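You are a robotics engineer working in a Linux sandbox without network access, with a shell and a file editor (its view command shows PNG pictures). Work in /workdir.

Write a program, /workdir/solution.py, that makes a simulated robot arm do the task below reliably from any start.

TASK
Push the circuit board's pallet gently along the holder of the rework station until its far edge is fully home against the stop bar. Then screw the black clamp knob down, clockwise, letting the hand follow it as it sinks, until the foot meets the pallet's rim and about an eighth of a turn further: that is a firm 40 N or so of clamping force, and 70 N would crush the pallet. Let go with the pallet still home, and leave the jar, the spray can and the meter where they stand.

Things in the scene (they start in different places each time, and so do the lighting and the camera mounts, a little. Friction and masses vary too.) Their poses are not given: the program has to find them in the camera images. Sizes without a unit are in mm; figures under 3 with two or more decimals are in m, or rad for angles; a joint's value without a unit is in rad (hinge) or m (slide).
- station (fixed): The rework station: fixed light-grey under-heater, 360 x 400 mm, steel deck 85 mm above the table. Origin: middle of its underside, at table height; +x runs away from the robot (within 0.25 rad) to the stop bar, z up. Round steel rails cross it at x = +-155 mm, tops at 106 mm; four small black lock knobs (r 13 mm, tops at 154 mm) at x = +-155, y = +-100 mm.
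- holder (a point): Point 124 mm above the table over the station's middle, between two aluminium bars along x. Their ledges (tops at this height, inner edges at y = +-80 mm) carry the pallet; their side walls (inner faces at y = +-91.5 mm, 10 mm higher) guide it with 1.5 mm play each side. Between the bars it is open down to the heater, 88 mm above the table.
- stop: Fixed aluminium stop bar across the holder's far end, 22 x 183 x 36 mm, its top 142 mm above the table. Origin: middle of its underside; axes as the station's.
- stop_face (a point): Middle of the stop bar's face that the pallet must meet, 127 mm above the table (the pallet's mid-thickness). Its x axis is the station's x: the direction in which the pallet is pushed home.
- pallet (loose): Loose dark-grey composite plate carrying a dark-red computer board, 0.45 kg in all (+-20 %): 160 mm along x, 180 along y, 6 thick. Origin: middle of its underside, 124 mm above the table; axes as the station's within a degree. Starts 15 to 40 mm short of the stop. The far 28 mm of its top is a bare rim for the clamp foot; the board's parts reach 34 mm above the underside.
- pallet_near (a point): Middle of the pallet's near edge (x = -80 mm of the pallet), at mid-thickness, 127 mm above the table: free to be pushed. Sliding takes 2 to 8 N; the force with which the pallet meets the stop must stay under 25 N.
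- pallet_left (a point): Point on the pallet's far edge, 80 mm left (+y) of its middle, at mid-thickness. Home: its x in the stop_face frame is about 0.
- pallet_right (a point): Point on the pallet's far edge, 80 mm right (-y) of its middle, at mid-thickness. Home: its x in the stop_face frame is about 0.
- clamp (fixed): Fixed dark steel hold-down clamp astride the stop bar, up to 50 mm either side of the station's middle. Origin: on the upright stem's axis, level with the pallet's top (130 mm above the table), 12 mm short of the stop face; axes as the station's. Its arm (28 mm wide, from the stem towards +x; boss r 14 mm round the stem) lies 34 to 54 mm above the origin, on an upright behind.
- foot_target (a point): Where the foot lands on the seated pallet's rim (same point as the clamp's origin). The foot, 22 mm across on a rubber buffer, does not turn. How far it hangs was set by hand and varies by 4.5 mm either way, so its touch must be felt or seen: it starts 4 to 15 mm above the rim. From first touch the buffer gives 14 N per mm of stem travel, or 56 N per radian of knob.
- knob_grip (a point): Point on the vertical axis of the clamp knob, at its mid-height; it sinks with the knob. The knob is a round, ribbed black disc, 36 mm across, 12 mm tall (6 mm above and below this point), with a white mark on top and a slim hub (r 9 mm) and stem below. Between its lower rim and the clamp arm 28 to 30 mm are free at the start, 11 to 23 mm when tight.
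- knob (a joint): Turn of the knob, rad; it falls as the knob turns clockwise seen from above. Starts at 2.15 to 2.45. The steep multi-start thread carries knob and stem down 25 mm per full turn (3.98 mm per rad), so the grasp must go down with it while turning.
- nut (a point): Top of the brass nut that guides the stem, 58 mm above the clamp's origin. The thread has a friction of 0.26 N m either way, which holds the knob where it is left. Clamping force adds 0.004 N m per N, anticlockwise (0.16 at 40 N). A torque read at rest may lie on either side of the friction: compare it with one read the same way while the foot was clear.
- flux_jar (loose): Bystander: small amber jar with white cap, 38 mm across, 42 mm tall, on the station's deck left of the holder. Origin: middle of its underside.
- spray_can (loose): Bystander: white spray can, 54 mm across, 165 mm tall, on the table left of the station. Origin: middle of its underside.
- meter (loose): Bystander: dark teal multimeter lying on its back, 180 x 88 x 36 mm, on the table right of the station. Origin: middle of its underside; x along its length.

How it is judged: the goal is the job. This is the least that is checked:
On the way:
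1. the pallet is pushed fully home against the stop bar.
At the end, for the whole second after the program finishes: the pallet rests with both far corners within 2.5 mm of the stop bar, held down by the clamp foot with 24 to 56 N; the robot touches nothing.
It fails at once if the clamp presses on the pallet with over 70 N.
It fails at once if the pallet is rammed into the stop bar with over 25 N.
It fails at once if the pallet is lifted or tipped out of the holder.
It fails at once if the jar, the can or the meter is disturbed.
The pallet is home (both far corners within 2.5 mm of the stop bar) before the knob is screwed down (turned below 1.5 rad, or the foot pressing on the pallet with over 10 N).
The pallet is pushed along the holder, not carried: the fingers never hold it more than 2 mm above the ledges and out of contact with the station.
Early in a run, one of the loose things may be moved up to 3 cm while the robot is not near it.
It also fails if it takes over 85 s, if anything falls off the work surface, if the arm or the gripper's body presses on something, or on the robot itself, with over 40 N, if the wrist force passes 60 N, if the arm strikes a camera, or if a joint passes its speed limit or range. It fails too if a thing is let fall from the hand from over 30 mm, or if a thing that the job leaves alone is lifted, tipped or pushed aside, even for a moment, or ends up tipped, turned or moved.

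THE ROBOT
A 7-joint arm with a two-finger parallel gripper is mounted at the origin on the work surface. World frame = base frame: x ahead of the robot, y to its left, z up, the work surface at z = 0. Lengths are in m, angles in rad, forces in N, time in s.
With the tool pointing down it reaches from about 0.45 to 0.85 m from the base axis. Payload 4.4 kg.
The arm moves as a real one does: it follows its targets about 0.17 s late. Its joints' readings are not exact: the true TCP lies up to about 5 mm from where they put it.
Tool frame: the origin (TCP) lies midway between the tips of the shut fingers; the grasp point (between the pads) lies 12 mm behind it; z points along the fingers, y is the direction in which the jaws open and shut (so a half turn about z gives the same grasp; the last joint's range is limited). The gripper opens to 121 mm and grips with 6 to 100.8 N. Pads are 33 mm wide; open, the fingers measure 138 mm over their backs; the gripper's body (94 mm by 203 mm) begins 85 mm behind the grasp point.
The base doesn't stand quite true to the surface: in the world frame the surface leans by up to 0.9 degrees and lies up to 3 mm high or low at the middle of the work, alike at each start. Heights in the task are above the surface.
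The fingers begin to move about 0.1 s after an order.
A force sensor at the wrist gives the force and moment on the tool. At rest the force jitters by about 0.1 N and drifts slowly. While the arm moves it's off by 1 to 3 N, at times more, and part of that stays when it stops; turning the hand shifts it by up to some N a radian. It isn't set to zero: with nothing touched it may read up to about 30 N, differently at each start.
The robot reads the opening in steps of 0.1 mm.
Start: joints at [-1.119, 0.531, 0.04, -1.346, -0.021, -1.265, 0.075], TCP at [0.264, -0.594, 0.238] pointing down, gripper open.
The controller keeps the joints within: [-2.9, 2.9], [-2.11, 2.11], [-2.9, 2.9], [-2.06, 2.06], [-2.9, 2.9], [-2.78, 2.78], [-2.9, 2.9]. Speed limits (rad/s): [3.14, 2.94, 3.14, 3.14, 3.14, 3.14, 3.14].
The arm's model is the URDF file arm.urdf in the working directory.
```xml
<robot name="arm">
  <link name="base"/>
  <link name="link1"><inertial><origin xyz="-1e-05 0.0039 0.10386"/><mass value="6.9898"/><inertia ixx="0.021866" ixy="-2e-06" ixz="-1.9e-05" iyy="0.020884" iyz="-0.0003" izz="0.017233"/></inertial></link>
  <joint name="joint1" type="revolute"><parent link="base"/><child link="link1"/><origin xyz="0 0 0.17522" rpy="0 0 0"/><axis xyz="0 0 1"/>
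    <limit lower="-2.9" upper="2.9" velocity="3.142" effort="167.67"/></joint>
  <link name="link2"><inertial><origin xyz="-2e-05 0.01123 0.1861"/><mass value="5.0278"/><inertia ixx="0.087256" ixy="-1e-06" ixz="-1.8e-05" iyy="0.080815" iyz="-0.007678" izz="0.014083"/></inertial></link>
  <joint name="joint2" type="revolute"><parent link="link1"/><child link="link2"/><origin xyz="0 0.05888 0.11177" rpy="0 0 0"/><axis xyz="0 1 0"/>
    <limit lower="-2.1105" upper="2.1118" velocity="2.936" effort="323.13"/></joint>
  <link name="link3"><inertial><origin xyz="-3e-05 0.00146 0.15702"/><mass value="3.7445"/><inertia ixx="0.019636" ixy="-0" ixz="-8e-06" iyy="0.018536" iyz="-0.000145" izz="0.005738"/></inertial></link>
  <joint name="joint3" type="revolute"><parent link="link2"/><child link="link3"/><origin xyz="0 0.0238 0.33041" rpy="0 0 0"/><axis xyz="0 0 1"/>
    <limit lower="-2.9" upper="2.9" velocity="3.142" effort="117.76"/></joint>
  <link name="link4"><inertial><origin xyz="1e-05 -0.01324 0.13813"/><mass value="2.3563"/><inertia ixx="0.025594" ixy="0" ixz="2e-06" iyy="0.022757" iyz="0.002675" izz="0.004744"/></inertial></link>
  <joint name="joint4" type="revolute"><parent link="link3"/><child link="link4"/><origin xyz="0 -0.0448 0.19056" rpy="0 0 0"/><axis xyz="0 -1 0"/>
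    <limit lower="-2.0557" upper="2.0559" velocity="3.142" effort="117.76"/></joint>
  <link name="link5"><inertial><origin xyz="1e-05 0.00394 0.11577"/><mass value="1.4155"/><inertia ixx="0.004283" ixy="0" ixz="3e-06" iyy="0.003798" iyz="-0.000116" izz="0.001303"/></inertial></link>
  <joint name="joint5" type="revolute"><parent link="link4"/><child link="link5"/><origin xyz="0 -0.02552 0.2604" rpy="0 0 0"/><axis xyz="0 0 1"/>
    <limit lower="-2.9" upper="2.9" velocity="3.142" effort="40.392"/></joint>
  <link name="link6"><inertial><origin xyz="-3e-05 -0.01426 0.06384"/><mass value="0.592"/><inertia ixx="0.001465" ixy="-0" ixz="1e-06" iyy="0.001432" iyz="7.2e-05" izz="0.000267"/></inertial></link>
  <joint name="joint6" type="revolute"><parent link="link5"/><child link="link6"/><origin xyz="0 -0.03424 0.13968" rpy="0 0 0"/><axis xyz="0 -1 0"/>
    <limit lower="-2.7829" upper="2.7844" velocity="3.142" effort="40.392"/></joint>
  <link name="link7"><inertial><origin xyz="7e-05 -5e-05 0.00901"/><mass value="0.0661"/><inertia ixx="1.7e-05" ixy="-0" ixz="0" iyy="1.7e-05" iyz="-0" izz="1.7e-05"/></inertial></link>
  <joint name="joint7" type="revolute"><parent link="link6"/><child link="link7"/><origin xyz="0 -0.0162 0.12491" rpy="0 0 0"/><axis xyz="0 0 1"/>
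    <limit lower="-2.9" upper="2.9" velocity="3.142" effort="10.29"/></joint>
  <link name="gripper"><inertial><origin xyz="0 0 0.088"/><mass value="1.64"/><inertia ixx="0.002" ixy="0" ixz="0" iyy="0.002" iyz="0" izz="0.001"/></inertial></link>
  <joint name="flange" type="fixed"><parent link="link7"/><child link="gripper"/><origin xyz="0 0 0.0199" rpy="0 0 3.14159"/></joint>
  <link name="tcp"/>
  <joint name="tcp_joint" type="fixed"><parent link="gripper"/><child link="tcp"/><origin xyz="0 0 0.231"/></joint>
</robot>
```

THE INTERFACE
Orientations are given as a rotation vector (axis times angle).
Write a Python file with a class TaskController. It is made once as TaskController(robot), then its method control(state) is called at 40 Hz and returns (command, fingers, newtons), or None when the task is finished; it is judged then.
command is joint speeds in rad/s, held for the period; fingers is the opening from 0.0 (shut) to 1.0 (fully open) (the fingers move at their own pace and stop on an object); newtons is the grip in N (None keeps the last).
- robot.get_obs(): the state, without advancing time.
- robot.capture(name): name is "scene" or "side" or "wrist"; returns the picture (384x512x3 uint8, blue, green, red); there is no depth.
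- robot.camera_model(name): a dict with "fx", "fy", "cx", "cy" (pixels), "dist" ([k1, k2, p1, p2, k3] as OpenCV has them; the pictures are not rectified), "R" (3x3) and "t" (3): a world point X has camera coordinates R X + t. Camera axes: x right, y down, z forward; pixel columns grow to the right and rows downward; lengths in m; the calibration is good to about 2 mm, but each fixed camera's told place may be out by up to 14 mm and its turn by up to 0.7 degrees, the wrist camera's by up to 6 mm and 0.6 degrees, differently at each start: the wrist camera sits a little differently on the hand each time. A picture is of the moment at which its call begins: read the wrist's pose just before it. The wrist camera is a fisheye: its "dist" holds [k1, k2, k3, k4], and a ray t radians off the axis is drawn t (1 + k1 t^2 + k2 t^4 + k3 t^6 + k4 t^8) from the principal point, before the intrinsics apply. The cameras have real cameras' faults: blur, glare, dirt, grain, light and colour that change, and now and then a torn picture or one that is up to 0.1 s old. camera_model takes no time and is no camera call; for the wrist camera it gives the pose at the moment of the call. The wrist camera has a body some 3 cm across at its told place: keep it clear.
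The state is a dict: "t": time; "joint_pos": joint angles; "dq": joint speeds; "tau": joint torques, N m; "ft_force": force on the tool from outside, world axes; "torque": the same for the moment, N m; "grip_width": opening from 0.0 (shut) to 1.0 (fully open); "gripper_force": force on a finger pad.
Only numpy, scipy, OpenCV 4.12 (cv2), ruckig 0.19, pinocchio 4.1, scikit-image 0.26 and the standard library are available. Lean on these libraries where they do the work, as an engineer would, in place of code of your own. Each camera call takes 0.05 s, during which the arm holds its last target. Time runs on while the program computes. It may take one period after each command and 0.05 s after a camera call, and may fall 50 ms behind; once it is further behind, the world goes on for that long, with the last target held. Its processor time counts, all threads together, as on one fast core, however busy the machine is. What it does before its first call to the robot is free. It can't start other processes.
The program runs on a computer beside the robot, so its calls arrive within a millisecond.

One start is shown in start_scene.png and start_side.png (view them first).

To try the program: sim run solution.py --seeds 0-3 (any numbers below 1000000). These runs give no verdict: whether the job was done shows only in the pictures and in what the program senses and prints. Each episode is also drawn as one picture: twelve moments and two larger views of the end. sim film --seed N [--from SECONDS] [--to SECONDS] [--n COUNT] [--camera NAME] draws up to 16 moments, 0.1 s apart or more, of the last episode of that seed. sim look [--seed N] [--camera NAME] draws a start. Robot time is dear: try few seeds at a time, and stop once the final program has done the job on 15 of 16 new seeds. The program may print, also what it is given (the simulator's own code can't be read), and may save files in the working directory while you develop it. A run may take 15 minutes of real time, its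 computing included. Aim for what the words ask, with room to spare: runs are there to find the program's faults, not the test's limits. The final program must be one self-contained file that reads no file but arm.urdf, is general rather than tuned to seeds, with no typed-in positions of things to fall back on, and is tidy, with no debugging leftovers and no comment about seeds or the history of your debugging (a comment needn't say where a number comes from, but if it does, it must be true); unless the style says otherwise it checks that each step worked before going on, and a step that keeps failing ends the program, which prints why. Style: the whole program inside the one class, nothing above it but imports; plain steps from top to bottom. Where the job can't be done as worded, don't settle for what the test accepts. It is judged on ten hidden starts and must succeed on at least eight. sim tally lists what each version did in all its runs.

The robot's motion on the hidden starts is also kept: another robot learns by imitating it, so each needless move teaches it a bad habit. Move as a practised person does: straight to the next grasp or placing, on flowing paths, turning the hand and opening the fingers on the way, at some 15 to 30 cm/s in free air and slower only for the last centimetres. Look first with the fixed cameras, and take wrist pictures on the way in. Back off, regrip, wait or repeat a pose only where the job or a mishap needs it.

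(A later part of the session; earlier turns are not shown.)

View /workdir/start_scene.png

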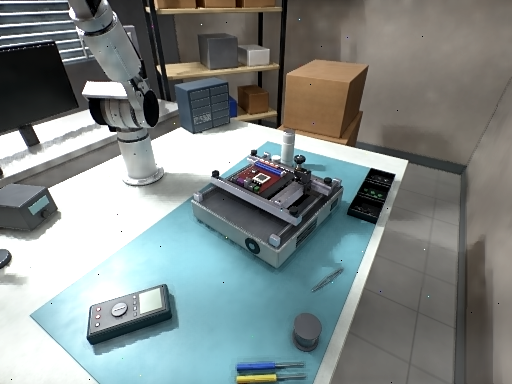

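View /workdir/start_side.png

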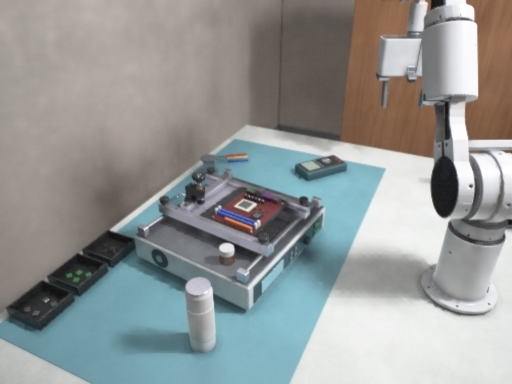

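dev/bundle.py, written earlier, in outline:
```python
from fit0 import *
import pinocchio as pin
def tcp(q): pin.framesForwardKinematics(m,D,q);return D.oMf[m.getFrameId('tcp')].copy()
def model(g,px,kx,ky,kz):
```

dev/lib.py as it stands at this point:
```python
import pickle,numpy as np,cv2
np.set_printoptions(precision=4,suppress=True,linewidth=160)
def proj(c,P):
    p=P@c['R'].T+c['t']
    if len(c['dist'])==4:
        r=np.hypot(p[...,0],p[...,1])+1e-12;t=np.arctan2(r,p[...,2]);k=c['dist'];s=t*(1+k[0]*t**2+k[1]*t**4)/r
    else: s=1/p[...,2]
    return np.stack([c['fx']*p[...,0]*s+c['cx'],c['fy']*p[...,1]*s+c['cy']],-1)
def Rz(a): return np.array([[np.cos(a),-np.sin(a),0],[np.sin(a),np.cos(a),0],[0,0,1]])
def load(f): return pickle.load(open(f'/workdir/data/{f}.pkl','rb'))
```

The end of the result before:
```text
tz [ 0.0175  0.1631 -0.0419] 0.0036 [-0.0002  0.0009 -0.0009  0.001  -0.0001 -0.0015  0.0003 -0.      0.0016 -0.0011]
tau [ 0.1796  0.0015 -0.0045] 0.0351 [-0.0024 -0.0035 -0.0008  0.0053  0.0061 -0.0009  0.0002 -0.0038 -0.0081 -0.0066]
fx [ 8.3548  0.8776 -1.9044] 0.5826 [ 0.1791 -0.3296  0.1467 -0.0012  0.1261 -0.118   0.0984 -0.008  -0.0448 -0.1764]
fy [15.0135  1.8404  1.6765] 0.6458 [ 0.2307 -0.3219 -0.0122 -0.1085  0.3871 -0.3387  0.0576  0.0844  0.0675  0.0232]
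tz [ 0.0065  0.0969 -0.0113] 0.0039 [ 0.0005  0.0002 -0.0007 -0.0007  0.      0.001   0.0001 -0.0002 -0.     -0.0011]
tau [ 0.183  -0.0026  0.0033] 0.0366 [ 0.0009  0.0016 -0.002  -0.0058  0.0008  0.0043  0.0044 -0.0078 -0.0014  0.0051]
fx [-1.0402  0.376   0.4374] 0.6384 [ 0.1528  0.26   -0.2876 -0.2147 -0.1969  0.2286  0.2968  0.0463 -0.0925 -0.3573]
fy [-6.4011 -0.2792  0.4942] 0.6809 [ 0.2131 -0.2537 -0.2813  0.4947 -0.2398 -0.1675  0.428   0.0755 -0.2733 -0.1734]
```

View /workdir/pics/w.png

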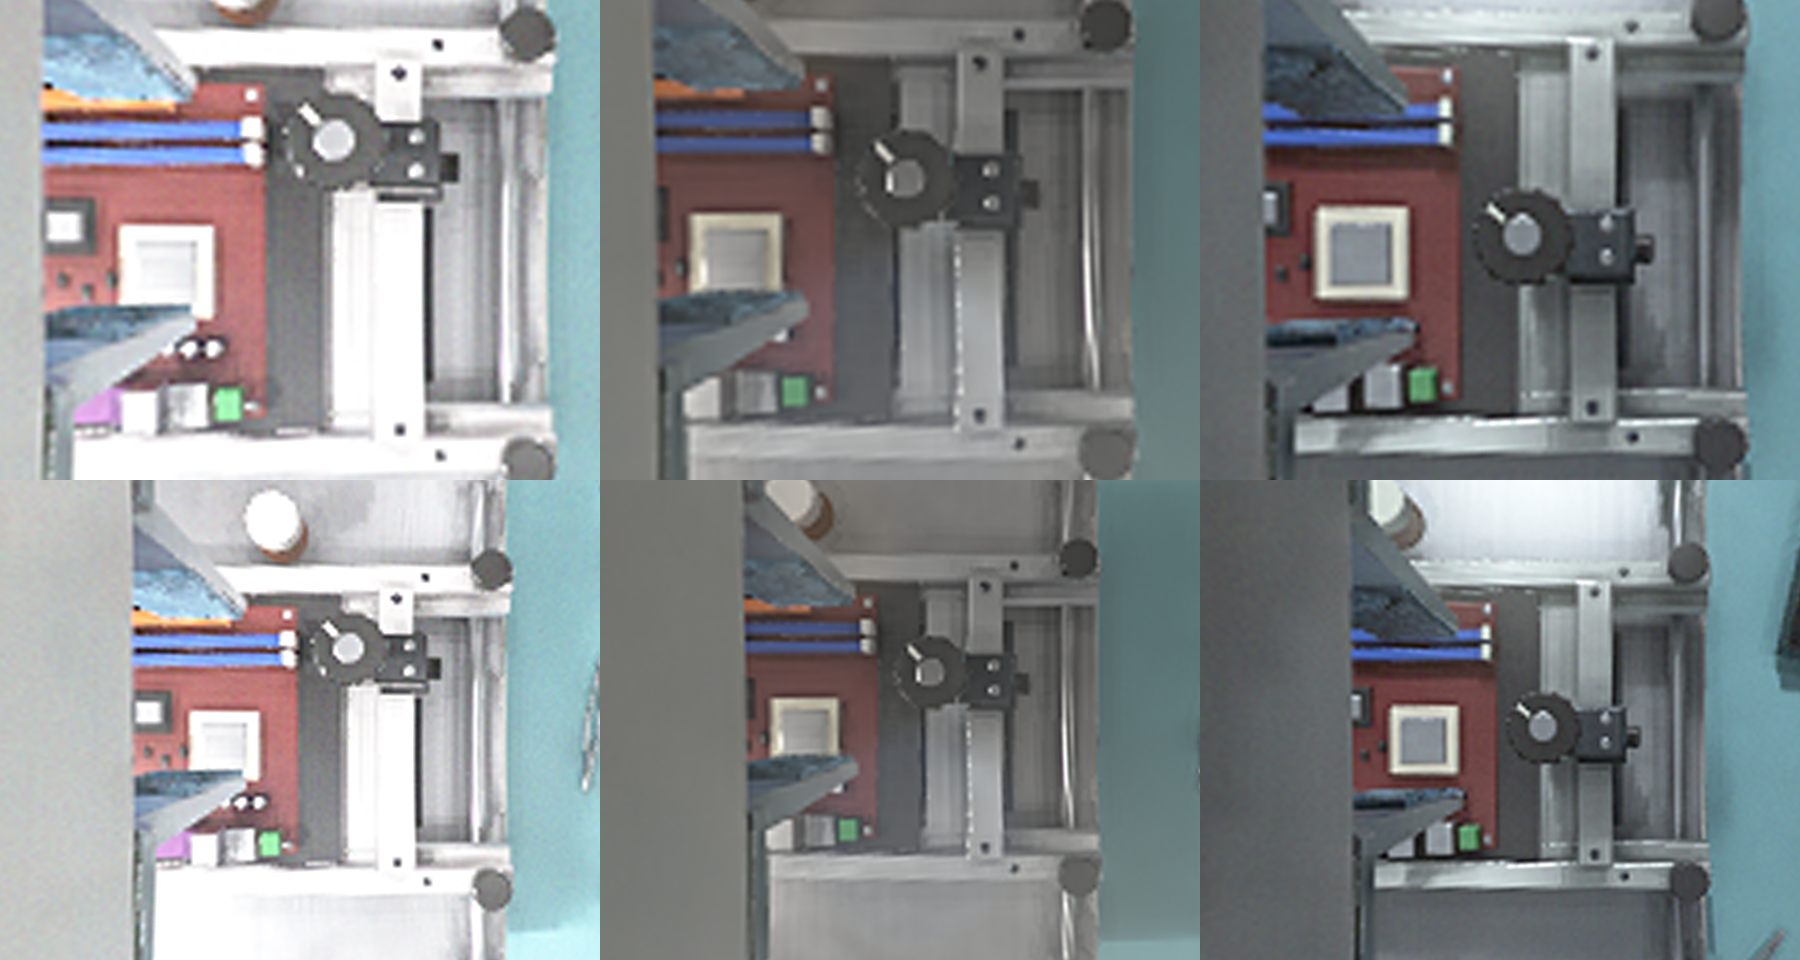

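```bash
cd /workdir/dev; cat > b2.py <<'E'
from bundle import *
K=list(G0)
init=[[.589,-.031,-.003,0,0,-.244]+[0]*6+[-18,76,38,225],[.573,-.036,-.003,0,0,-.21]+[0]*6+[-28,76,24,225],[.584,.071,-.003,0,0,.225]+[0]*6+[-20,76,-2,225]]
x=np.r_[[G0[k] for k in K],np.ravel(init)];x0=x.copy();n=len(K)
sig=np.r_[[3]*n,np.tile([.05,.05,.01,.02,.02,.1,.004,.004,.004,.007,.007,.007,20,10,10,5],3)]
def views(x):
    g=dict(zip(K,x))
    for d,p in zip(runs,x[n:].reshape(3,-1)):
        M=model(g,*p[12:])
        for o,c,ims in d['pics'][1:]: yield cam(wcam(c,p[6:12]),p[:6]),M,ims
for reach in(5,4,3,3,2,2,1.5,1.5):
    E=[]
    for k,M,ims in views(x):
        f=cv2.GaussianBlur(np.mean(ims,0).astype(np.float32),(0,0),.6)
        u=proj(k,M[:,:3]);d=proj(k,M[:,:3]+.001*M[:,3:])-u;d/=np.linalg.norm(d,axis=1,keepdims=True);nn=d[:,::-1]*[1,-1]
        o=np.arange(-reach-.5,reach+.51,.125);S=cv2.remap(f,(u[:,None]+o[:,None]*nn[:,None]).astype(np.float32),None,cv2.INTER_CUBIC)
        g=np.linalg.norm(S[:,8:]-S[:,:-8],axis=2);o=o[4:-4];j=(g*np.exp(-.2*(o/reach)**2)).argmax(1);ok=(u[:,1]<215)&(j>0)&(j<len(o)-1)&(g.max(1)>6)
        E.append((ok,(u+nn*o[j,None])[ok],nn[ok]))
    def res(x): return np.concatenate([((proj(k,M[ok,:3])-e)*nn).sum(1) for (k,M,_),(ok,e,nn) in zip(views(x),E)]+[(x-x0)/sig*.3])
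    r=least_squares(res,x,loss='cauchy',f_scale=reach/4,x_scale=sig,max_nfev=12);x=r.x;print(np.median(abs(r.fun)))
print(dict(zip(K,x[:n].round(1).tolist())));print(x[n:].reshape(3,-1));pickle.dump(x[n:].reshape(3,-1),open('../data/bundle.pkl','wb'))
T=[]
for d,p in zip(runs,x[n:].reshape(3,-1)):
  row=[]
  for i in(0,6):
    o,c,ims=d['pics'][i];k=wcam(c,p[6:12]);M=tcp(o['joint_pos']);k=dict(k,R=k['R']@M.rotation,t=k['t']+k['R']@M.translation)
    im=cv2.resize(np.mean(ims,0).astype(np.uint8)[185:235,170:320],None,fx=7,fy=7,interpolation=cv2.INTER_CUBIC);w=o['grip_width']*60.5
    for s in(-1,1):
      for P in [line((-16.5,s*w,0),(16.5,s*w,0),3),line((16.5,s*w,0),(16.5,s*w,-80),5),line((16.5,s*(w+8.5),0),(16.5,s*(w+8.5),-80),5)]:
        for u in proj(k,P[:,:3]): cv2.circle(im,tuple(((u-[170,185]+.5)*7).astype(int).tolist()),1,(0,0,255),-1)
    row.append(im)
  T.append(np.hstack(row))
cv2.imwrite('../pics/w.png',np.vstack(T))
E
time python b2.py
```

View /workdir/pics/w.png

```text
0.47360341308777043
0.3462204112891746
0.28940533546174046
0.2666196674875758
0.2546681533761743
0.25189231398599965
0.24292929741586974
0.24670003336890595
{'stop': 85.7, 'outer': 108.4, 'dx': 177.4, 'dy': 196.9, 'bf': 50.5, 'bn': -77.0, 'bz': 134.7, 's0': -18.3, 's1': 26.2, 'sz': 138.3, 'sy0': -32.2, 'sy1': 12.3, 'i0': -18.3, 'i1': 26.1, 'iz': 138.7, 'kr': 17.4, 'cr': 6.8}
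[[  0.5962  -0.0372   0.0028   0.0038  -0.0123  -0.243    0.0025   0.003    0.0001  -0.0036  -0.0051  -0.0036 -20.1261  73.6468  41.3875 227.1991]
 [  0.5744  -0.0329  -0.0005   0.0023  -0.0165  -0.2056   0.0008   0.0044   0.0003  -0.0014   0.0037   0.0064 -26.67    73.8459  23.012  227.0617]
 [  0.5895   0.0723   0.002    0.0039  -0.0151   0.223   -0.0038   0.0011  -0.0002  -0.007   -0.0007  -0.0017 -20.1182  73.4551  -7.5339 227.3907]]

real	0m20.487s
user	0m55.901s
sys	0m0.179s
```

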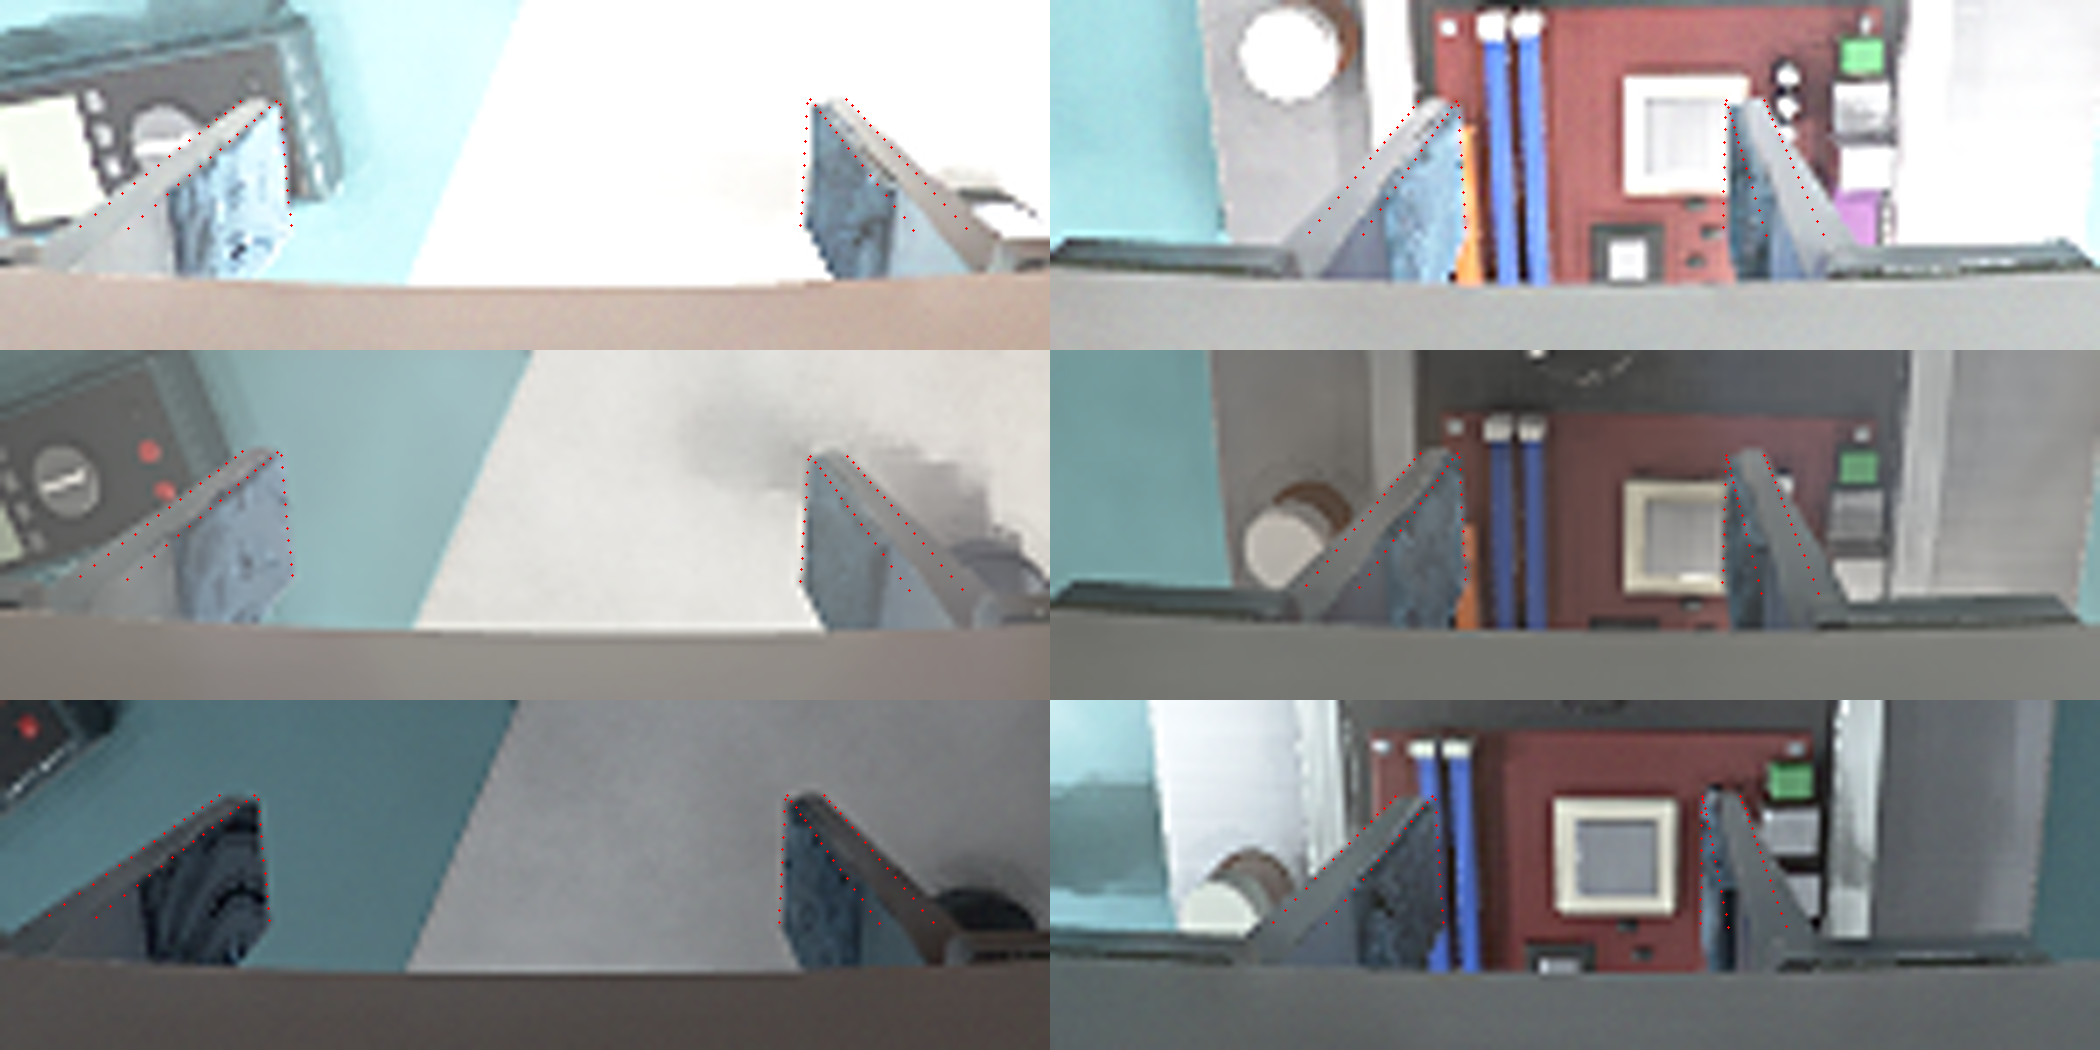

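```bash
cd /workdir; cat > solution.py <<'E'
import cv2
import numpy as np
import pinocchio as pin
import ruckig
from scipy.interpolate import BPoly


class TaskController:
    """Pushes the pallet home with shut fingers, then screws the clamp down by feel.

    The job is a generator that yields one joint-speed command per period. Things are found
    by matching models of their edges to the pictures. Units are m, rad, N and s, except in
    the edge models, which are written in mm.
    """

    DT = 0.025
    UP = np.array([0.0, 0.0, 1.0])
    HAND_DOWN = np.diag([1.0, -1.0, -1.0])
    FULL_OPENING = 0.121
    PAD_HALF_WIDTH = 0.0165
    TRIES = 4

    # Dimensions, in the station's frame.
    STOP_X = 0.0857
    PALLET_LENGTH = 0.160
    PALLET_TOP = 0.130
    KNOB_X = STOP_X - 0.012
    KNOB_TOP = 0.226
    KNOB_WIDTH = 0.036

    # Pushing. The hand leans so that the elbow stays within its range this near the base.
    PUSH_LEAN = 0.16
    PUSH_HEIGHT = 0.117
    PUSH_RUN_UP = 0.010
    SEAT_FORCE = 14.0

    # Screwing. The last joint's angle rises as the knob turns clockwise.
    LEAD = 0.025 / (2 * np.pi)
    FORCE_PER_RAD = 56.0
    TURN_PAST_TOUCH = 0.74
    TURN_SPEED = 0.8
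    WRIST_WOUND_BACK = -2.05
    WRIST_LAST = 2.8
    KNOB_OPENING = 0.062
    GRIP_FORCE = 60.0

    def __init__(self, robot):
        cv2.setNumThreads(1)
        self.robot = robot
        self.model = pin.buildModelFromUrdf("arm.urdf")
        self.data = self.model.createData()
        self.tcp = self.model.getFrameId("tcp")
        self._make_edge_models()
        self.state = None
        self.history = []                # every state so far
        self.q = None                    # joint target
        self.target = None               # pose of the TCP at the joint target
        self.opening = self.FULL_OPENING
        self.camera_shift = np.zeros(3)  # correction to the wrist camera's told place
        self.station = None              # pose of the station
        self.gap = None                  # from the pallet's far edge to the stop
        self.knob_y = None               # place of the clamp along the stop bar
        self.job = self._job()

    def control(self, state):
        self.state = state
        self.history.append(state)
        try:
            speeds = next(self.job)
        except StopIteration:
            return None
        except RuntimeError as reason:
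            print(f"Stopped: {reason}.")
            return None
        return speeds, self.opening / self.FULL_OPENING, self.GRIP_FORCE

    # ---------------------------------------------------------------- the job

    def _job(self):
        self.q = np.array(self.state["joint_pos"])
        self.target = self._hand()
        self._find_station()
        self._calibrate_wrist_camera()
        yield from self._reach_behind_pallet()
        yield from self._push_pallet_home()
        free_turn = yield from self._reach_knob()
        unloaded = yield from self._grasp_knob()
        yield from self._screw_down(unloaded, free_turn)
        yield from self._let_go()

    def _find_station(self):
        """Search the arm's reach in each fixed camera; the two must agree."""
        for _ in range(self.TRIES):
            found = []
            for name in ("scene", "side"):
                view = self._take_view(name)
                pose = pin.SE3(np.eye(3), np.array([(0.45 + 0.85) / 2, 0.0, 0.0]))
                pose = self._search_station(view, pose, 0.21, 0.014, 0.25, 2.0)
                found.append(self._search_station(view, pose, 0.018, 0.003, 0.05, 1.0))
            if self._agree(*found, 0.06, 0.1):
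                self.station = pin.SE3.Interpolate(*found, 0.5)
                return
        raise RuntimeError("the fixed cameras do not agree on where the station is")

    def _calibrate_wrist_camera(self):
        """Shift the wrist camera's model so that it draws the open fingers where they are seen."""
        hand = self._hand()
        shifts = self._grid(0.009, 0.0005)
        last = None
        for _ in range(2 * self.TRIES):
            view = self._take_view("wrist")
            score, shift = self._match(view, hand, self.finger_edges, shifts, 0.6)
            if score > 0.2 and last is not None and np.linalg.norm(shift - last) < 0.0012:
                self.camera_shift = view["R"] @ hand.rotation @ (shift + last) / 2
                return
            last = shift
        raise RuntimeError("the wrist camera does not show the fingers")

    def _reach_behind_pallet(self):
        """Sweep over to the pallet's near edge, shutting the fingers and looking on the way."""
        self.opening = 0.0
        yield from self._travel(lambda: self._push_pose(self.gap + self.PUSH_RUN_UP),
                                arrive=[0.14 * self.UP], looks=[0.24, 0.08])

    def _push_pose(self, gap):
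        """Hand pose at which the fingers touch a pallet that is `gap` short of the stop."""
        ahead = (self.PAD_HALF_WIDTH / np.cos(self.PUSH_LEAN)
                 + (self.PALLET_TOP - self.PUSH_HEIGHT) * np.tan(self.PUSH_LEAN))
        place = np.array([self.STOP_X - gap - self.PALLET_LENGTH - ahead, 0.0, self.PUSH_HEIGHT])
        return self.station * pin.SE3(pin.utils.rotate("y", self.PUSH_LEAN) @ self.HAND_DOWN, place)

    def _push_pallet_home(self):
        """Push until the stop is felt, and see that the gap has closed."""
        forward = self.station.rotation[:, 0]
        for _ in range(10):
            yield self._step_by(0.025 * forward)
        unloaded = self._force(6)
        for attempt in range(self.TRIES):
            seat_force = self.SEAT_FORCE + attempt
            home = self._push_pose(0.0).translation
            deadline = self.state["t"] + 10.0
            firm = 0
            while firm < 5:
                left = forward @ (home - self.target.translation)
                if left < -0.015 or self.state["t"] > deadline:
                    raise RuntimeError("the push did not meet the stop bar")
                push = forward @ (unloaded - self._force(2))
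                firm = firm + 1 if push > seat_force - 2.0 else 0
                pace = np.interp(left, [0.002, 0.012], [0.006, 0.04])
                yield self._step_by(pace * np.clip((seat_force - push) / 7.0, -1, 1) * forward)
            self._look(confirm=True)
            if self.gap < 0.002:
                return
        raise RuntimeError(f"the pallet sticks {1000 * self.gap:.0f} mm short of the stop bar")

    def _reach_knob(self):
        """Arc over the board onto the knob, winding the wrist back for one unbroken turn."""
        first = len(self.history)
        wind = self.q[6] - self.WRIST_WOUND_BACK
        grasp = self.station * pin.SE3(pin.utils.rotate("z", wind) @ self.HAND_DOWN,
                                       np.array([self.KNOB_X, self.knob_y, self.KNOB_TOP - 0.017]))
        away = 0.17 * self.UP - 0.02 * self.station.rotation[:, 0]
        for speeds in self._travel(lambda: grasp, leave=[away], arrive=[0.085 * self.UP] * 2):
            if self.station.actInv(self.target.translation)[2] > self.PALLET_TOP + 0.04:
                self.opening = self.KNOB_OPENING
            yield speeds
        return self.history[first:]

    def _grasp_knob(self):
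        """Shut the fingers on the knob, giving way sideways; return the unloaded force reading."""
        for _ in range(4):
            yield self._step_to(self.target)
        self.opening = 0.0
        for _ in range(6):
            yield self._step_to(self.target)
        unloaded = self._force(4)
        held = 0
        for _ in range(80):
            yield self._step_by(self._give_way(unloaded))
            width = self.state["grip_width"] * self.FULL_OPENING
            firm = self.state["gripper_force"] > 0.6 * self.GRIP_FORCE
            held = held + 1 if firm and abs(width - self.KNOB_WIDTH) < 0.004 else 0
            if held >= 4:
                return unloaded
        raise RuntimeError("the fingers did not close on the knob")

    def _give_way(self, unloaded):
        """Hand velocity that relieves the force between the hand and the knob."""
        return np.clip(0.0002 * (self._force(2) - unloaded), -0.006, 0.006)

    def _screw_down(self, unloaded, free_turn):
        axis = self.target.rotation[:, 2].copy()
        end = self.WRIST_LAST
        speed = 0.0
        rows = []
        while end - self.q[6] > 0.002:
            speed = min(speed + 4.0 * self.DT, self.TURN_SPEED, np.sqrt(6.0 * (end - self.q[6])))
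            yield self._step_by(self.LEAD * speed * axis + self._give_way(unloaded), speed)
            s = self.state
            if s["joint_pos"][6] > self.WRIST_WOUND_BACK + 0.3:
                rows.append((s["joint_pos"][6], s["tau"][6]))
            if len(rows) > 30:
                q, y = np.array(rows).T
                c = np.arange(q[15], q[-1], 0.01)
                r = y - 0.224 * np.maximum(q - c[:, None], 0)
                cost = r.var(1) * len(q) / 0.036 ** 2
                end = c[cost.argmin()] + 0.7 if y.var() * len(q) / 0.036 ** 2 - cost.min() > 20 else self.WRIST_LAST

    def _let_go(self):
        for _ in range(16):
            yield self._step_to(self.target)
        self.opening = self.KNOB_OPENING
        for _ in range(16):
            yield self._step_to(self.target)
        above = pin.SE3(self.target.rotation, self.target.translation + 0.05 * self.UP)
        yield from self._travel(lambda: above)

    # ---------------------------------------------------------------- moving and feeling

    def _hand(self, state=None):
        """Pose of the TCP by the joints' readings."""
        pin.framesForwardKinematics(self.model, self.data, np.array((state or self.state)["joint_pos"]))
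        return self.data.oMf[self.tcp].copy()

    def _force(self, periods):
        return np.mean([state["ft_force"] for state in self.history[-periods:]], axis=0)

    def _step_to(self, pose):
        """Joint speeds that take the target to a nearby pose. The third joint is left still."""
        used = [0, 1, 3, 4, 5, 6]
        q = self.q.copy()
        for _ in range(3):
            jacobian = pin.computeFrameJacobian(self.model, self.data, q, self.tcp, pin.LOCAL)
            pin.framesForwardKinematics(self.model, self.data, q)
            error = pin.log6(self.data.oMf[self.tcp].actInv(pose)).vector
            q[used] += np.linalg.solve(jacobian[:, used], error)
        speeds = (q - self.q) / self.DT
        if (np.any(np.abs(q) > self.model.upperPositionLimit - 0.01)
                or np.any(np.abs(speeds) > 0.95 * self.model.velocityLimit)):
            raise RuntimeError("the move would take a joint past its limits")
        self.q, self.target = q, pose
        return speeds

    def _step_by(self, velocity, spin=0.0):
        """Joint speeds for a hand velocity in the world and a spin about the fingers' axis."""
        return self._step_to(pin.SE3(self.target.rotation @ pin.utils.rotate("z", spin * self.DT),
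                                     self.target.translation + velocity * self.DT))

    def _travel(self, goal, leave=(), arrive=(), looks=()):
        """Follow one Bezier curve to the pose `goal()`, which may shift as pictures come in.

        `leave` and `arrive` are its inner control points, from the start and from the goal;
        `looks` are the distances before the goal at which wrist pictures are taken.
        """
        start, planned, looks = self.target, goal(), list(looks)
        points = [start.translation, *(start.translation + p for p in leave),
                  *(planned.translation + p for p in arrive), planned.translation]
        curve = BPoly(np.array(points)[:, None], [0, 1])
        knots = np.linspace(0, 1, 400)
        lengths = np.r_[0, np.cumsum(np.linalg.norm(np.diff(curve(knots), axis=0), axis=1))]
        limits, timing = ruckig.InputParameter(1), ruckig.Trajectory(1)
        limits.target_position = [lengths[-1]]
        limits.max_velocity = [0.2 if leave else 0.28]
        limits.max_acceleration, limits.min_acceleration, limits.max_jerk = [0.6], [-0.3], [3.0]
        ruckig.Ruckig(1).calculate(limits, timing)

        aim, clock = planned, 0.0
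        while clock < timing.duration:
            off = np.linalg.norm(goal().translation - aim.translation)
            aim = pin.SE3.Interpolate(aim, goal(), min(0.2, 0.1 * self.DT / max(off, 1e-6)))
            clock += self.DT * (1.0 if looks else np.interp(off, [0.006, 0.015], [1.0, 0.2]))
            done = timing.at_time(min(clock, timing.duration))[0][0]
            share = np.interp(done, [0.025, lengths[-1] - 0.01], [0, 1])
            share = share ** 2 * (3 - 2 * share)
            place = curve(np.interp(done, lengths, knots)) + aim.translation - planned.translation
            yield self._step_to(pin.SE3(pin.SE3.Interpolate(start, aim, share).rotation, place))
            if looks and lengths[-1] - done < looks[0]:
                looks.pop(0)
                self._look(confirm=not looks)

    # ---------------------------------------------------------------- seeing

    def _make_edge_models(self):
        """Each model is an array of rows: a point on an edge, and the edge's direction there."""
        def line(a, b, spacing):
            a, b = np.array(a, float), np.array(b, float)
            length = np.linalg.norm(b - a)
            points = np.linspace(a, b, int(length / spacing) + 1)
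            return np.c_[points / 1000, np.tile((b - a) / length, (len(points), 1))]

        def ring(x, y, z, radius, count):
            angles = np.linspace(0, 2 * np.pi, count, endpoint=False)
            c, s, zero = np.cos(angles), np.sin(angles), np.zeros(count)
            return np.c_[np.c_[x + radius * c, y + radius * s, z + zero] / 1000, -s, c, zero]

        station, fingers = [], []
        for side in (-1, 1):
            stop = 1000 * self.STOP_X + 11 + side * 11
            station += [line((-130, side * 197, 85), (130, side * 197, 85), 20),      # deck
                        line((side * 177.5, -170, 85), (side * 177.5, 170, 85), 20),
                        line((-130, side * 91.5, 134), (80, side * 91.5, 134), 20),   # holder bars
                        line((-130, side * 108.5, 134), (130, side * 108.5, 134), 20),
                        line((stop, -85, 142), (stop, 85, 142), 15),                  # stop bar
                        ring(155, side * 100, 154, 13, 10),                           # lock knobs
                        ring(-155, side * 100, 154, 13, 10)]
            fingers += [line((-14, side * 60.5, 0), (14, side * 60.5, 0), 2),         # tip
                        line((16, side * 69, -4), (16, side * 70, -70), 4),           # back
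                        line((-16.5, side * 60.5, -3), (-16.5, side * 60.5, -15), 3)]  # pad's side
        self.station_edges = np.vstack(station)
        self.finger_edges = np.vstack(fingers)
        far = 1000 * self.STOP_X
        self.pallet_edges = np.vstack([                                               # when home
            line((far, -78, 130), (far, 78, 130), 6),                                 # far edge
            line((far - 29.5, -60, 134.7), (far - 29.5, 40, 134.7), 6),               # board
            line((far - 157, -60, 134.7), (far - 157, 40, 134.7), 10),
            line((far - 53.8, -29, 138.3), (far - 53.8, 9, 138.3), 3),                # socket
            line((far - 98.3, -29, 138.3), (far - 98.3, 9, 138.3), 3)])
        top = (1000 * self.KNOB_X, 0, 1000 * self.KNOB_TOP)
        self.knob_edges = np.vstack([ring(*top, 17.5, 32), ring(*top, 6.8, 24)])      # rim and cap

    def _look(self, confirm):
        """Update station, gap and knob from the wrist camera.

        With `confirm`, a picture counts only if it puts the station where the one before did,
        which weeds out torn and stale pictures.
        """
        for _ in range(2 * self.TRIES):
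            view, before = self._take_view("wrist"), self.station
            station = self._fit_station(view, self._search_station(view, before, 0.035, 0.005, 0.05, 1.5))
            fit, _ = self._match(view, station, self.station_edges, np.zeros((1, 3)), 0.6)
            pallet_fit, slide = self._match(view, station, self.pallet_edges,
                                            np.outer(np.arange(-0.075, 0.005, 0.00025), [1, 0, 0]), 0.6)
            knob_fit, knob = self._match(view, station, self.knob_edges,
                                         np.outer(np.arange(-0.056, 0.056, 0.00025), [0, 1, 0]), 1.5)
            self.dbg = (fit, pallet_fit, knob_fit)
            if min(fit, pallet_fit) < 0.2 or knob_fit < 0.1:
                continue
            self.station, self.gap, self.knob_y = station, -slide[0], knob[1]
            if not confirm or self._agree(station, before, 0.005, 0.02):
                return
        raise RuntimeError("the wrist camera gives no clear view of station, pallet and knob")

    def _take_view(self, name):
        """A camera's model with its picture and the picture's edge directions."""
        view = dict(self.robot.camera_model(name), fisheye=name == "wrist", blurred={})
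        picture = self.robot.capture(name).astype(np.float32)
        if view["fisheye"]:
            view["t"] = view["t"] + self.camera_shift
            picture = picture[:224]  # the gripper's body fills the rows below
        view["picture"] = np.log(cv2.GaussianBlur(picture, (0, 0), 0.7) + 0.3 * picture.mean() + 1)
        gx = cv2.Sobel(view["picture"], -1, 1, 0, scale=1 / 8)
        gy = cv2.Sobel(view["picture"], -1, 0, 1, scale=1 / 8)
        xx, yy, xy = (cv2.transform(product, np.ones((1, 3))) for product in (gx * gx, gy * gy, gx * gy))
        # Cosine and sine of twice the edge's angle, whatever its contrast; near zero off edges.
        strength = xx + yy + 0.04 ** 2
        view["edges"] = cv2.merge([(yy - xx) / strength, -2 * xy / strength])
        return view

    @staticmethod
    def _project(view, pose, points):
        """Pixels of points given in the frame `pose`."""
        inside = points @ (view["R"] @ pose.rotation).T + view["R"] @ pose.translation + view["t"]
        x, y, z = np.moveaxis(inside.astype(np.float32), -1, 0)
        if view["fisheye"]:
            radius = np.hypot(x, y) + 1e-9
            angle = np.arctan2(radius, z)
            scale = angle * np.polyval([*view["dist"][::-1], 1], angle ** 2) / radius
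        else:
            k1, k2, _, _, k3 = view["dist"]
            scale = np.polyval([k3, k2, k1, 1], (x * x + y * y) / (z * z)) / z
        return np.stack([view["fx"] * x * scale + view["cx"], view["fy"] * y * scale + view["cy"]], -1)

    def _draw(self, view, pose, edges):
        """Pixels of an edge model, and its edges' directions in the picture."""
        pixels = self._project(view, pose, edges[:, :3])
        along = self._project(view, pose, edges[:, :3] + 0.001 * edges[:, 3:]) - pixels
        return pixels, along / np.linalg.norm(along, axis=1, keepdims=True)

    def _match(self, view, pose, edges, shifts, blur):
        """Best score (1 is perfect) of an edge model over shifts in its own frame, and that shift."""
        if blur not in view["blurred"]:
            view["blurred"][blur] = cv2.GaussianBlur(view["edges"], (0, 0), blur)
        u, v = self._draw(view, pose, edges)[1].T
        pixels = self._project(view, pose, edges[:, :3] + shifts[:, None]).astype(np.float32)
        seen = cv2.remap(view["blurred"][blur], pixels, None, cv2.INTER_LINEAR)
        scores = (seen[..., 0] @ (u * u - v * v) + seen[..., 1] @ (2 * u * v)) / len(edges)
        return scores.max(), shifts[scores.argmax()]

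    def _search_station(self, view, pose, reach, step, turn, blur):
        """Best station pose on a grid within `reach` and `turn` of `pose`."""
        shifts, found = self._grid(reach, step), []
        for yaw in np.linspace(-turn, turn, 2 * round(turn / (4.5 * step)) + 1):
            turned = pose * pin.SE3(pin.utils.rotate("z", yaw), np.zeros(3))
            score, shift = self._match(view, turned, self.station_edges, shifts, blur)
            found.append((score, turned * pin.SE3(np.eye(3), shift)))
        return max(found, key=lambda candidate: candidate[0])[1]

    def _fit_station(self, view, pose):
        """Refine all six freedoms by drawing the model's edges onto the nearest ones seen."""
        points = self.station_edges[:, :3]
        for reach in (4.0, 3.0, 2.5, 2.0, 1.5, 1.5):
            pixels, along = self._draw(view, pose, self.station_edges)
            across = along[:, ::-1] * [1, -1]
            steps = np.arange(-reach - 0.5, reach + 0.6, 0.25)
            samples = (pixels[:, None] + steps[:, None] * across[:, None]).astype(np.float32)
            strips = cv2.remap(view["picture"], samples, None, cv2.INTER_CUBIC,
                               borderMode=cv2.BORDER_REPLICATE)
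            contrast, steps = np.linalg.norm(strips[:, 4:] - strips[:, :-4], axis=2), steps[2:-2]
            miss = steps[np.argmax(contrast * np.exp(-0.5 * (steps / reach) ** 2), axis=1)]
            seen = (contrast.max(axis=1) > 0.03) & (pixels[:, 1] < len(view["picture"]) - 5)
            weight = seen / np.sqrt(1 + (3 * miss / reach) ** 2)
            nudged = [self._project(view, pose * pin.exp6(nudge), points) for nudge in 0.001 * np.eye(6)]
            jacobian = ((np.array(nudged) - pixels) * across).sum(axis=2).T / 0.001
            level = 50 * np.eye(6)[3:5]  # a weak pull towards standing level
            pull = level[:, 3:] @ np.cross(self.UP, pose.rotation[2])
            move = np.linalg.lstsq(np.r_[weight[:, None] * jacobian, level], np.r_[weight * miss, pull],
                                   rcond=None)[0]
            pose = pose * pin.exp6(move)
        return pose

    @staticmethod
    def _grid(reach, step):
        line = np.arange(-reach, reach + step / 2, step)
        return np.stack(np.meshgrid(line, line, [0.0]), -1).reshape(-1, 3)

    @staticmethod
    def _agree(a, b, distance, angle):
        difference = pin.log6(a.actInv(b))
        return np.linalg.norm(difference.linear) < distance and abs(difference.angular[2]) < angle
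E
sed -i 's/self.gap = None                  # from the pallet.s far edge to the stop/self.gap = 0.0                   # from the pallet'"'"'s far edge to the stop/' solution.py
cat > dev/off.py <<'E'
import sys,os,time;sys.path[:0]=['/workdir','/workdir/dev'];os.chdir('/workdir')
from lib import *
import pinocchio as pin
from solution import TaskController as TC
class Fake:
    k=0
    def camera_model(s,n): return s.d[n][0]
    def capture(s,n): s.k+=1;return s.d[n][1][s.k%len(s.d[n][1])]
def P(M): return np.r_[M.translation,pin.rpy.matrixToRpy(M.rotation)]
if __name__=='__main__':
  B=load('bundle')
  for i in range(12):
    r=Fake();r.d=load(f'fix_{i}');c=TC(r);c.state=r.d['st'];t=time.process_time();c._find_station();t1=time.process_time();c._calibrate_wrist_camera()
    print(i,r.k,P(c.station),c.camera_shift*1e3,round(t1-t,3),round(time.process_time()-t1,3),c._match(c._take_view('wrist'),c._hand(),c.finger_edges,np.zeros((1,3)),.6)[0])
    if i<3:
        b=B[i];w=r.d['wrist'][0];p=w['R']@c._hand().translation+w['t'];print('  truth',P(pin.SE3(pin.exp3(b[3:6]),b[:3])),(pin.exp3(b[9:12])@(p+b[6:9])-p)*1e3,5.7-b[12],b[14])
        for o,cm,ims in load(f'sur_{i}')['pics'][1:]:
            r.d={'wrist':(cm,ims)};t=time.process_time();c._look(False);print('       ',P(c.station),round(c.gap*1e3,2),round(c.knob_y*1e3,2),np.array(c.dbg),round(time.process_time()-t,3))
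E
OMP_NUM_THREADS=1 OPENBLAS_NUM_THREADS=1 python dev/off.py
```

```text
0 4 [ 0.5763 -0.0158  0.      0.      0.     -0.25  ] [2.0022 3.4153 0.7596] 0.239 0.018 0.59635036556348
  truth [ 0.5962 -0.0372  0.0028  0.0053 -0.0117 -0.2431] [ 1.4341  3.8331 -0.0148] 25.82609027693514 41.38751088125977
        [ 0.5918 -0.0374  0.0028 -0.0028  0.0005 -0.2406] 25.0 41.0 [0.6026 0.9017 0.276 ] 0.024
        [ 0.592  -0.0359 -0.0005  0.0062  0.0044 -0.2411] 23.0 41.75 [0.4365 0.8435 0.2998] 0.022
        [ 0.5919 -0.0342 -0.003   0.0183  0.015  -0.2417] 21.75 43.25 [0.3299 0.6098 0.1746] 0.023
        [ 0.5961 -0.0349  0.0021  0.012  -0.0057 -0.2422] 26.0 41.75 [0.5496 0.8823 0.4308] 0.021
        [ 0.5956 -0.0344  0.0028  0.0079 -0.0041 -0.2418] 26.25 41.0 [0.583  0.8758 0.3525] 0.021
        [ 0.5969 -0.0353  0.0032  0.0098 -0.0142 -0.2413] 26.5 41.0 [0.3562 0.6059 0.2909] 0.022
        [ 0.5946 -0.0375  0.0025  0.0093 -0.0078 -0.2414] 26.0 42.25 [0.4253 0.7981 0.3654] 0.022
        [ 0.5944 -0.0384  0.0025  0.0052 -0.0028 -0.2402] 26.25 41.5 [0.4313 0.8317 0.1309] 0.022
        [ 0.598  -0.0391  0.0014 -0.0031 -0.011  -0.2412] 26.75 42.75 [0.5077 0.8717 0.1742] 0.021
1 4 [ 0.5677 -0.0162  0.      0.      0.     -0.2125] [1.5023 3.4155 0.7598] 0.209 0.016 0.5879050283987144
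  truth [ 0.5744 -0.0329 -0.0005  0.004  -0.0162 -0.2056] [1.444  4.6021 0.3223] 32.36999801587539 23.012008387237817
        [ 0.5749 -0.0356 -0.0001  0.0015 -0.0143 -0.2123] 32.25 23.75 [0.5839 0.837  0.2857] 0.024
        [ 0.572  -0.0359  0.0023 -0.0052  0.0037 -0.2066] 33.5 22.0 [0.4502 0.8256 0.4126] 0.023
        [ 0.5727 -0.0361  0.0017 -0.0077 -0.0092 -0.2118] 32.5 21.5 [0.3146 0.636  0.3087] 0.023
        [ 0.5735 -0.0341 -0.0003 -0.     -0.0098 -0.2121] 33.75 23.0 [0.5354 0.8275 0.4421] 0.022
        [ 0.573  -0.0343 -0.0012 -0.001  -0.0122 -0.2106] 32.75 22.75 [0.5645 0.7987 0.2978] 0.022
        [ 0.5721 -0.0338 -0.0007 -0.0006 -0.0109 -0.2071] 32.25 23.0 [0.3905 0.548  0.2578] 0.023
        [ 0.5763 -0.0345 -0.0012  0.0045 -0.0247 -0.2111] 33.0 23.25 [0.4009 0.7462 0.3121] 0.023
        [ 0.5749 -0.0333 -0.0026  0.0051 -0.0095 -0.2095] 32.5 22.25 [0.4201 0.7692 0.4161] 0.023
        [ 0.5744 -0.0309 -0.0018  0.0049 -0.0118 -0.2105] 32.5 23.25 [0.4652 0.7838 0.2738] 0.023
2 4 [ 0.5829  0.0703  0.      0.     -0.      0.2125] [-3.4987  1.9542  0.436 ] 0.247 0.017 0.8407523458700776
  truth [ 0.5895  0.0723  0.002   0.0022 -0.0154  0.223 ] [-3.8904  2.7135 -0.3423] 25.8182442419615 -7.533931882243532
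        [ 0.5868  0.0681  0.0031 -0.0078 -0.0002  0.225 ] 26.5 -5.75 [0.5561 0.8468 0.3681] 0.028
        [ 0.5883  0.0698  0.0032 -0.0077 -0.0067  0.2238] 26.0 -7.75 [0.4717 0.8491 0.4394] 0.027
        [ 0.5869  0.0698  0.0026 -0.0063  0.0164  0.2264] 27.0 -10.75 [0.3125 0.6429 0.2521] 0.027
        [ 0.588   0.0725  0.0021 -0.0004 -0.0056  0.2245] 26.75 -7.75 [0.5809 0.8597 0.4664] 0.026
        [ 0.5865  0.0727  0.0016  0.0014 -0.0019  0.2245] 25.75 -7.25 [0.6084 0.8465 0.3466] 0.025
        [ 0.5863  0.0721  0.0022  0.0002 -0.0043  0.2211] 25.75 -7.5 [0.4204 0.6166 0.2814] 0.027
        [ 0.5887  0.0703  0.0009  0.0005 -0.0103  0.2256] 26.0 -7.5 [0.4733 0.756  0.3527] 0.029
        [ 0.59    0.0706  0.0002 -0.0006 -0.0111  0.2268] 26.25 -8.5 [0.4765 0.8461 0.356 ] 0.027
3 4 [ 0.6016  0.0132  0.      0.      0.     -0.2   ] [ 1.4987 -1.9531 -0.4352] 0.251 0.02 0.5728253077350297
4 4 [ 0.5644 -0.0502  0.      0.     -0.      0.0438] [ 0.4997 -0.4883 -0.1088] 0.258 0.019 0.5365025907311263
5 4 [ 0.6042  0.0482  0.      0.      0.     -0.1063] [ 2.4967 -4.8821 -1.0873] 0.259 0.025 0.7408779600815136
6 6 [ 0.5823 -0.0178  0.      0.      0.     -0.0625] [2.0003 0.4869 0.1078] 0.486 0.022 0.7556558629572725
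7 4 [ 0.5934  0.0736  0.      0.      0.     -0.1375] [-0.4997  0.4883  0.1088] 0.243 0.022 0.5594814344763848
8 4 [ 0.5825  0.0591  0.      0.     -0.      0.1375] [-1.4994  0.9769  0.2179] 0.247 0.023 0.665023492188845
9 4 [ 0.5987 -0.0052  0.      0.     -0.      0.1313] [ 2.9997 -0.4898 -0.1099] 0.251 0.022 0.7408419178208555
10 4 [ 0.6109 -0.0266  0.      0.      0.     -0.1688] [-2.998   2.9301  0.653 ] 0.244 0.022 0.631625161100573
11 4 [ 0.5618 -0.0034  0.      0.      0.     -0.2313] [3.0026 3.9028 0.8678] 0.233 0.021 0.7576565970326481
```

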